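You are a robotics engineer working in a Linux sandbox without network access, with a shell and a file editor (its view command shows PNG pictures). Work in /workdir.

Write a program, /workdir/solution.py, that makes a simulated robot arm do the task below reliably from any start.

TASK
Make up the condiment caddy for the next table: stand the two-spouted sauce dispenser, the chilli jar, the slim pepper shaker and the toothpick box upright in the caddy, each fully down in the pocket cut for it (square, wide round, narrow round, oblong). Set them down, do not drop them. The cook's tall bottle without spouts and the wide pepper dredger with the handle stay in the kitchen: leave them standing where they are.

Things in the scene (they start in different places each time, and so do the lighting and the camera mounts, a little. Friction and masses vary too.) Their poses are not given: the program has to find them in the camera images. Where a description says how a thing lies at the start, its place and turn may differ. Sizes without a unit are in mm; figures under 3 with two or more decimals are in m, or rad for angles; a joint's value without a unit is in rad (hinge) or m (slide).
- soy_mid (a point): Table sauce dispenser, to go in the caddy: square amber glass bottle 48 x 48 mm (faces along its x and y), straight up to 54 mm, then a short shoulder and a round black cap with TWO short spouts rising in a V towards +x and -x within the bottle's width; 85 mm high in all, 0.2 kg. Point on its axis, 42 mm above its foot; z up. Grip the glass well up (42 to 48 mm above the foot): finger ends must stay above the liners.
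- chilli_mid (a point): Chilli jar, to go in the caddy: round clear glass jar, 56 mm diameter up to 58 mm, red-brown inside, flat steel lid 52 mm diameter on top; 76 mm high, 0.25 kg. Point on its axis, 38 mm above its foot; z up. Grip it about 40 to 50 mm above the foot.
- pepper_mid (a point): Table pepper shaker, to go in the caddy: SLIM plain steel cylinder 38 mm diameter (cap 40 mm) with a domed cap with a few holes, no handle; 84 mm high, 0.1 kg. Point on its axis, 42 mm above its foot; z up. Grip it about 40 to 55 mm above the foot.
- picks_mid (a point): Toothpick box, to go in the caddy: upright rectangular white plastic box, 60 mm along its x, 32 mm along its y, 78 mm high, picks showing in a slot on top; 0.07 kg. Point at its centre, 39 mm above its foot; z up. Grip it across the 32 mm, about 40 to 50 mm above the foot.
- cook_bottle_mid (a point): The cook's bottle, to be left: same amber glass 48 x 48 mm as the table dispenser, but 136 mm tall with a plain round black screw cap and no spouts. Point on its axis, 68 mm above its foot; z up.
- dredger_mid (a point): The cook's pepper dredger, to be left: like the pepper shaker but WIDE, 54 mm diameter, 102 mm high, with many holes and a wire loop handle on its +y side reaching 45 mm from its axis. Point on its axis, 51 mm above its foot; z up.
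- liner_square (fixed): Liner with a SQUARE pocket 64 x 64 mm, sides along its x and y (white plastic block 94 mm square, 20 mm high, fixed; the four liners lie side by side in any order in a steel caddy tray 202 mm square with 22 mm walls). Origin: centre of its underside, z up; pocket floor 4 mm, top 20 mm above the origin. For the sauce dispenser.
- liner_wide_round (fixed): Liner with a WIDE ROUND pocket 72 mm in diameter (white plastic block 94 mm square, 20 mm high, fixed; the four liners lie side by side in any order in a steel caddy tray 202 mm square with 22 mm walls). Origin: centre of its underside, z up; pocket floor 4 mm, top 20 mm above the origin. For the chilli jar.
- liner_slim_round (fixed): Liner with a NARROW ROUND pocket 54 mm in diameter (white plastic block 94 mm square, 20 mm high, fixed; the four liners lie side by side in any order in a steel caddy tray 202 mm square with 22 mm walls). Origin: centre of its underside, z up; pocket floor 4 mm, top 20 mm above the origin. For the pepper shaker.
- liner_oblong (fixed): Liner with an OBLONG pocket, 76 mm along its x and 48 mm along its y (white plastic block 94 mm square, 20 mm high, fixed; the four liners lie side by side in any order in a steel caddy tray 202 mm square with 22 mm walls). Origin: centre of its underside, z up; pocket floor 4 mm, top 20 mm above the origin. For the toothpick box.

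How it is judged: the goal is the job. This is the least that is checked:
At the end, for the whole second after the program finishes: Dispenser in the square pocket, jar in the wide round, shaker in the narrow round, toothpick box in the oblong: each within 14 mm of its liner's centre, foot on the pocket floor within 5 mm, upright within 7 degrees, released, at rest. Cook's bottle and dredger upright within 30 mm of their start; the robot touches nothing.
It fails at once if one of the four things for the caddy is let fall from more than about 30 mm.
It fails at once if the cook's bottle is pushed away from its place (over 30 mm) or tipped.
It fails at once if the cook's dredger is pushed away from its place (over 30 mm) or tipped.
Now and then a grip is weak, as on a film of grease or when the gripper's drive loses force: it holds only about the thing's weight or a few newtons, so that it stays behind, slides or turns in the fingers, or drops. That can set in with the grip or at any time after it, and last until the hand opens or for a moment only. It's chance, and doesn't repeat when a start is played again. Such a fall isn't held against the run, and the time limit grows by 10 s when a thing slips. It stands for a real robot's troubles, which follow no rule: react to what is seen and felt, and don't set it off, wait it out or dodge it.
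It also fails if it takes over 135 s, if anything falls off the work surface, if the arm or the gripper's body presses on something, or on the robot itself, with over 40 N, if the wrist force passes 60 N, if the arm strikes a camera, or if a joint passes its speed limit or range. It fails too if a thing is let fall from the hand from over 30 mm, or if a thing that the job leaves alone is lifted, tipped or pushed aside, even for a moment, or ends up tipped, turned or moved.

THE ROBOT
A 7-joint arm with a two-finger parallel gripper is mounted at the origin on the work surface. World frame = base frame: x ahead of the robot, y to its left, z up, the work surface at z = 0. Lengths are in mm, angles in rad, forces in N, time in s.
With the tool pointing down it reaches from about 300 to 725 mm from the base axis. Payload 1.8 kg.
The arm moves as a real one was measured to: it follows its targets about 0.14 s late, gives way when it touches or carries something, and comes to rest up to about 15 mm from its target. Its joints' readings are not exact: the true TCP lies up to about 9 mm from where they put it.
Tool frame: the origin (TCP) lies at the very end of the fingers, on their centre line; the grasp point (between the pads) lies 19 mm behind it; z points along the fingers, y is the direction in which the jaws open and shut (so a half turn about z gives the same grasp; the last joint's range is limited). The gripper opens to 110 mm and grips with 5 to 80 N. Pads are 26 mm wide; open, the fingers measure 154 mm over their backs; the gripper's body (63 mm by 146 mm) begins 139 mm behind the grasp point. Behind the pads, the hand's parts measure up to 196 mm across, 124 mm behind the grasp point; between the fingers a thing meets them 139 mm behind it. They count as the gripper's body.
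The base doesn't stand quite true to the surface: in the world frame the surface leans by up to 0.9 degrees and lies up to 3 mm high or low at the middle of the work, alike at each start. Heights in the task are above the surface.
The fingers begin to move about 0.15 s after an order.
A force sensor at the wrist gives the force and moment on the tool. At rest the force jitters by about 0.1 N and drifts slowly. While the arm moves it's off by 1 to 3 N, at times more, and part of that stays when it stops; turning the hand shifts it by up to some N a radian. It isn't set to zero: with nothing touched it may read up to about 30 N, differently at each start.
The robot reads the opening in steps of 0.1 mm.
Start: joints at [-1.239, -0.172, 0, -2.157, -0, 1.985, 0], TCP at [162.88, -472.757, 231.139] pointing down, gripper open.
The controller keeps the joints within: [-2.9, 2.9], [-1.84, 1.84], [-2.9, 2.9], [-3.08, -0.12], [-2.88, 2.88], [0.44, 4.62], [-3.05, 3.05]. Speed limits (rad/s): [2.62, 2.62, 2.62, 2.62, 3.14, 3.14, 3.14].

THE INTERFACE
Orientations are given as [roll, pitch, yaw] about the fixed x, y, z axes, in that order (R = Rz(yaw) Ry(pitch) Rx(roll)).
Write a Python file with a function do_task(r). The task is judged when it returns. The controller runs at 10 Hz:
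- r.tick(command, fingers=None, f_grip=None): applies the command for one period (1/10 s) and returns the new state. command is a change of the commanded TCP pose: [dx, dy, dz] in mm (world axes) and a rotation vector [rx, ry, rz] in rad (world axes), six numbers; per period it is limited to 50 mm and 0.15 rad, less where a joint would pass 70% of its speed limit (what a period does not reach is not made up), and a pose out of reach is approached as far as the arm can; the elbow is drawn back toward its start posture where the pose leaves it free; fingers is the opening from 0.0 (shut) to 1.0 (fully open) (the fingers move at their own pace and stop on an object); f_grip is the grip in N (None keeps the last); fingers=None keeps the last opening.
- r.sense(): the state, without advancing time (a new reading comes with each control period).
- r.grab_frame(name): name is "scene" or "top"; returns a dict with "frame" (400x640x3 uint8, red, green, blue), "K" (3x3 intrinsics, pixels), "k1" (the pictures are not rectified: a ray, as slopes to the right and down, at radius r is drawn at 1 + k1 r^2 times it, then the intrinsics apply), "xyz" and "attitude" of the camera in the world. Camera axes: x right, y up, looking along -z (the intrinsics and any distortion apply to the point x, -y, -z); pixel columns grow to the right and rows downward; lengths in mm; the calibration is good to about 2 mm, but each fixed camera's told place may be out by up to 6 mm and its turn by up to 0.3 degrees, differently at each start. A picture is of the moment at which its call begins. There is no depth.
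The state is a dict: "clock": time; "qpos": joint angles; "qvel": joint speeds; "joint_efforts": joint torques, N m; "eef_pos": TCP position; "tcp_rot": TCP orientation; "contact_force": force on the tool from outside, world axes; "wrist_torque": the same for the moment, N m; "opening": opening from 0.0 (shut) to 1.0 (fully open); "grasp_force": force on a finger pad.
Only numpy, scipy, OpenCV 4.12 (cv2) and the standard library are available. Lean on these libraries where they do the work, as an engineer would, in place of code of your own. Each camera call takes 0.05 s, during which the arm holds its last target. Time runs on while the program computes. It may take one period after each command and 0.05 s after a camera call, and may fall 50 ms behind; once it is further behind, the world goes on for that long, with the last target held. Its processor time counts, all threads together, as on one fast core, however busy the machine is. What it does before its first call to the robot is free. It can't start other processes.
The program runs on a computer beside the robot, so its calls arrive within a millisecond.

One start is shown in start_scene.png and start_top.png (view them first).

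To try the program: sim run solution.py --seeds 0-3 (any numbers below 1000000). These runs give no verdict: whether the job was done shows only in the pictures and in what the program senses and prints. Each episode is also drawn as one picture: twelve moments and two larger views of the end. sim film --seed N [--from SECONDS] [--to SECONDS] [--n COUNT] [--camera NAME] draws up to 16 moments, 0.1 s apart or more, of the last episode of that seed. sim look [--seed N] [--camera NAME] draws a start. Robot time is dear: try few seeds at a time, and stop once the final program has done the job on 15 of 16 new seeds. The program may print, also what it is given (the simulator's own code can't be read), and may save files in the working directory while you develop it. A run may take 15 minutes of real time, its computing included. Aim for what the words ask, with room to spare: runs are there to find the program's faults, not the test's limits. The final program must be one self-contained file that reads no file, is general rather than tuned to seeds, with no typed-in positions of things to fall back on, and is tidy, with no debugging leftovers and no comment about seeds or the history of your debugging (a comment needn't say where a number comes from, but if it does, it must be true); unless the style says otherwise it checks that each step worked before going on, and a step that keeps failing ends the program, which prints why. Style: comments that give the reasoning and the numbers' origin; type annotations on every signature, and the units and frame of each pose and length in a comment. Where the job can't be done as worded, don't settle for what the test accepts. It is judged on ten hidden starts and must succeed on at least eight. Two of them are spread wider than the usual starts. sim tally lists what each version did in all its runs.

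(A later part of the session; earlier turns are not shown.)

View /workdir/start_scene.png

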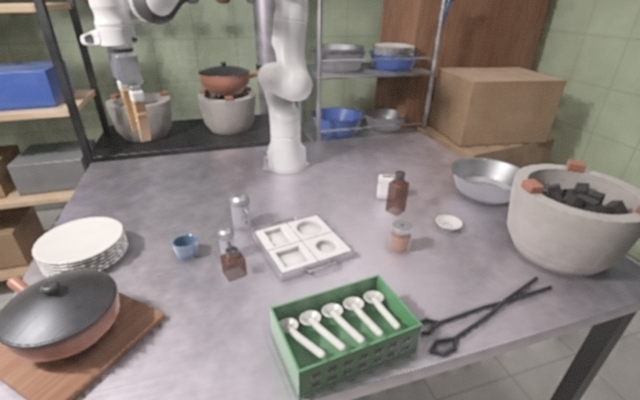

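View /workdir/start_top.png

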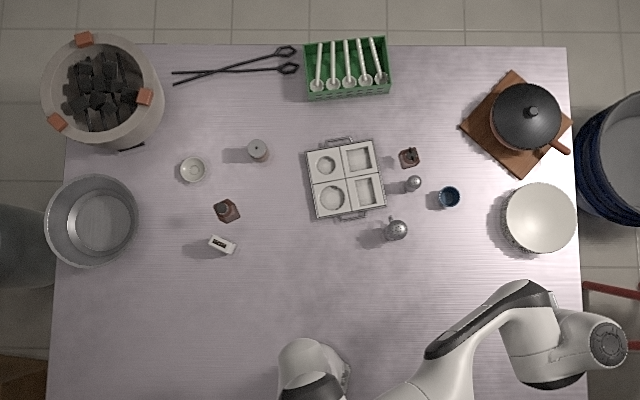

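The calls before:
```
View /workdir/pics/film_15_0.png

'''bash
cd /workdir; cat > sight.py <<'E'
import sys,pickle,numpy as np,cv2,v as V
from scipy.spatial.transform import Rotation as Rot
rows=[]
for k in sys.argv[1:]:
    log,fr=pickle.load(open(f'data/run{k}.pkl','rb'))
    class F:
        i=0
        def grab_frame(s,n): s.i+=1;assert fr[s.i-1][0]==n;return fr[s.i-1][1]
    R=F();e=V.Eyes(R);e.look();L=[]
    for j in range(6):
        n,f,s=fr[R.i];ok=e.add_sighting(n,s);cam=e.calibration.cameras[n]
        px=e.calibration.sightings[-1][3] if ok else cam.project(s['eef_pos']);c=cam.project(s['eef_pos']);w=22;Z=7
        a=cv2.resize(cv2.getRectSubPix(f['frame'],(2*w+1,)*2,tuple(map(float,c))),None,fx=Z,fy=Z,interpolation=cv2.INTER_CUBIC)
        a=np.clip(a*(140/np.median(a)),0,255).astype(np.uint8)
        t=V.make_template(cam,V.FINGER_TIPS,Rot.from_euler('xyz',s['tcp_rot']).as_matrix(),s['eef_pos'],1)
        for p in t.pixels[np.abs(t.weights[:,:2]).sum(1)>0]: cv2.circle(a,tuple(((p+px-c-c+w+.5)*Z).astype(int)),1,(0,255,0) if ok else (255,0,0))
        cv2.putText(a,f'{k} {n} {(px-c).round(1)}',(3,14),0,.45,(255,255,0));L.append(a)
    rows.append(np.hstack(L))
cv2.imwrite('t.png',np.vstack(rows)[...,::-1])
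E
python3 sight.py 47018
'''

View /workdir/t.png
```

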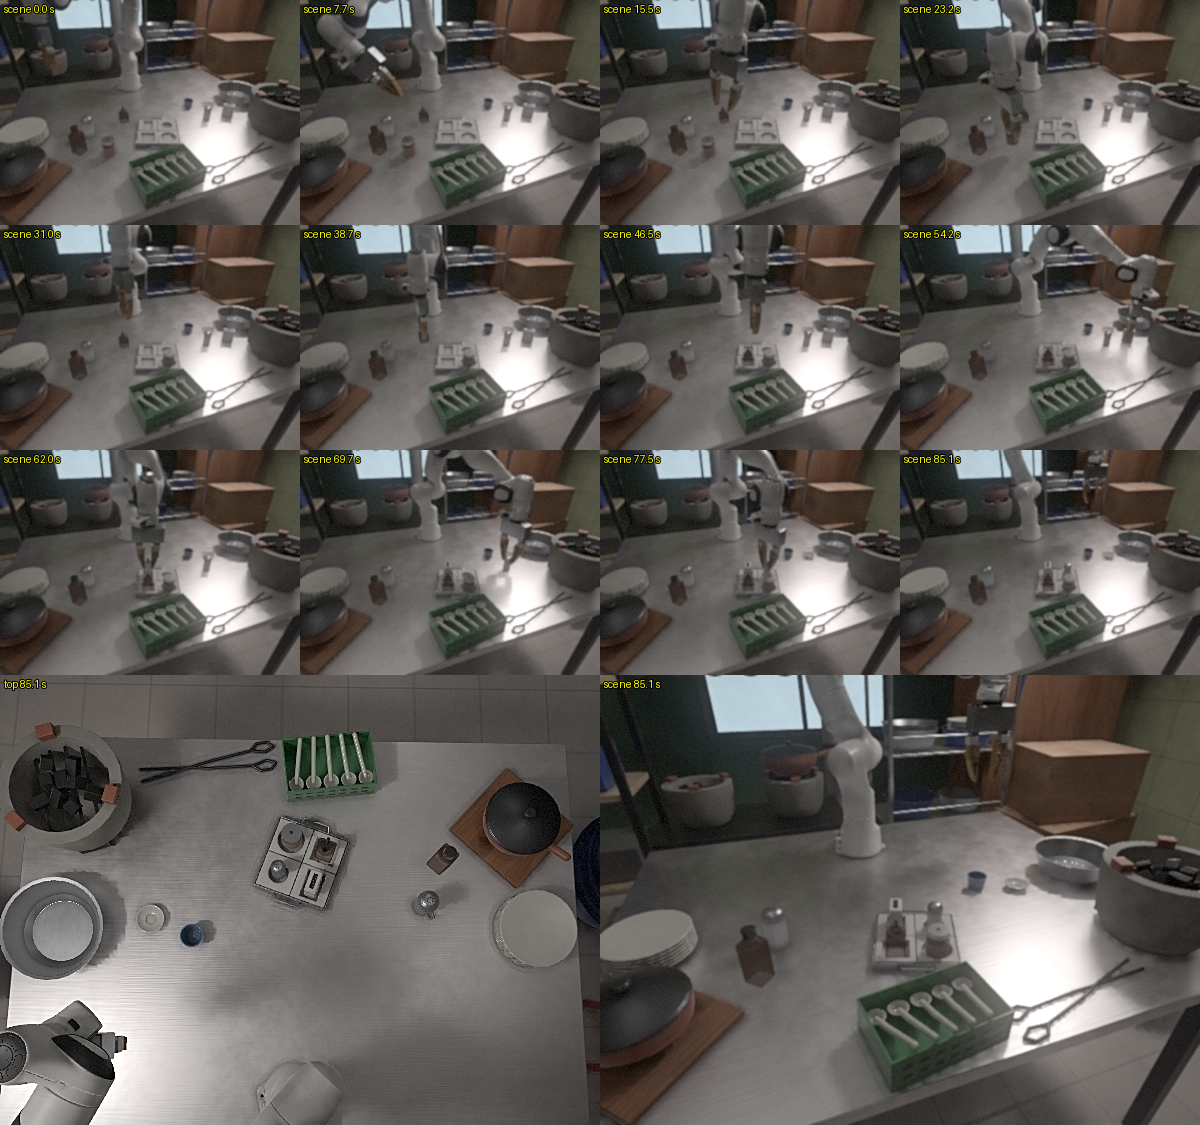

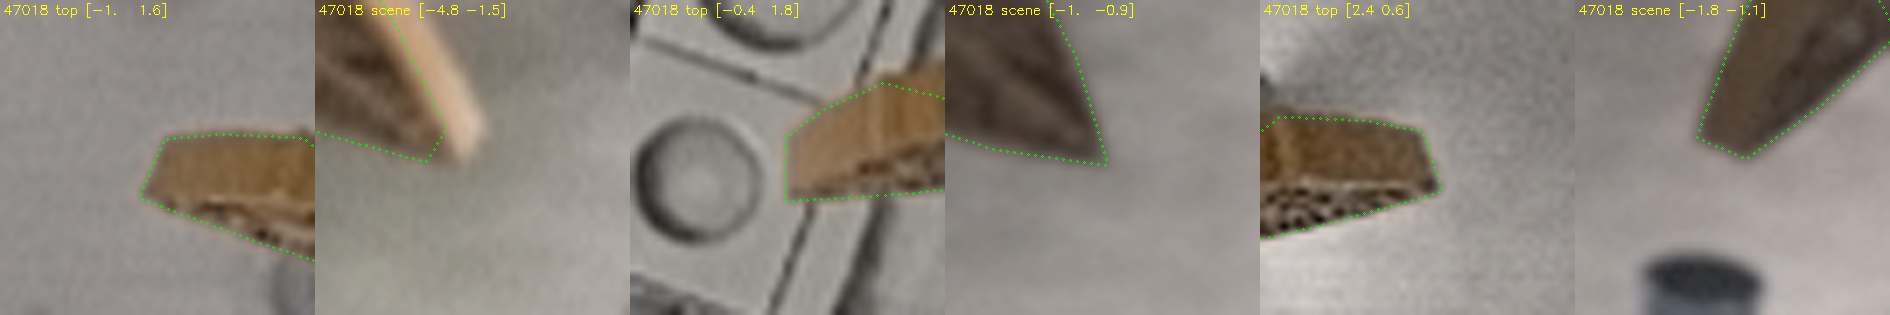

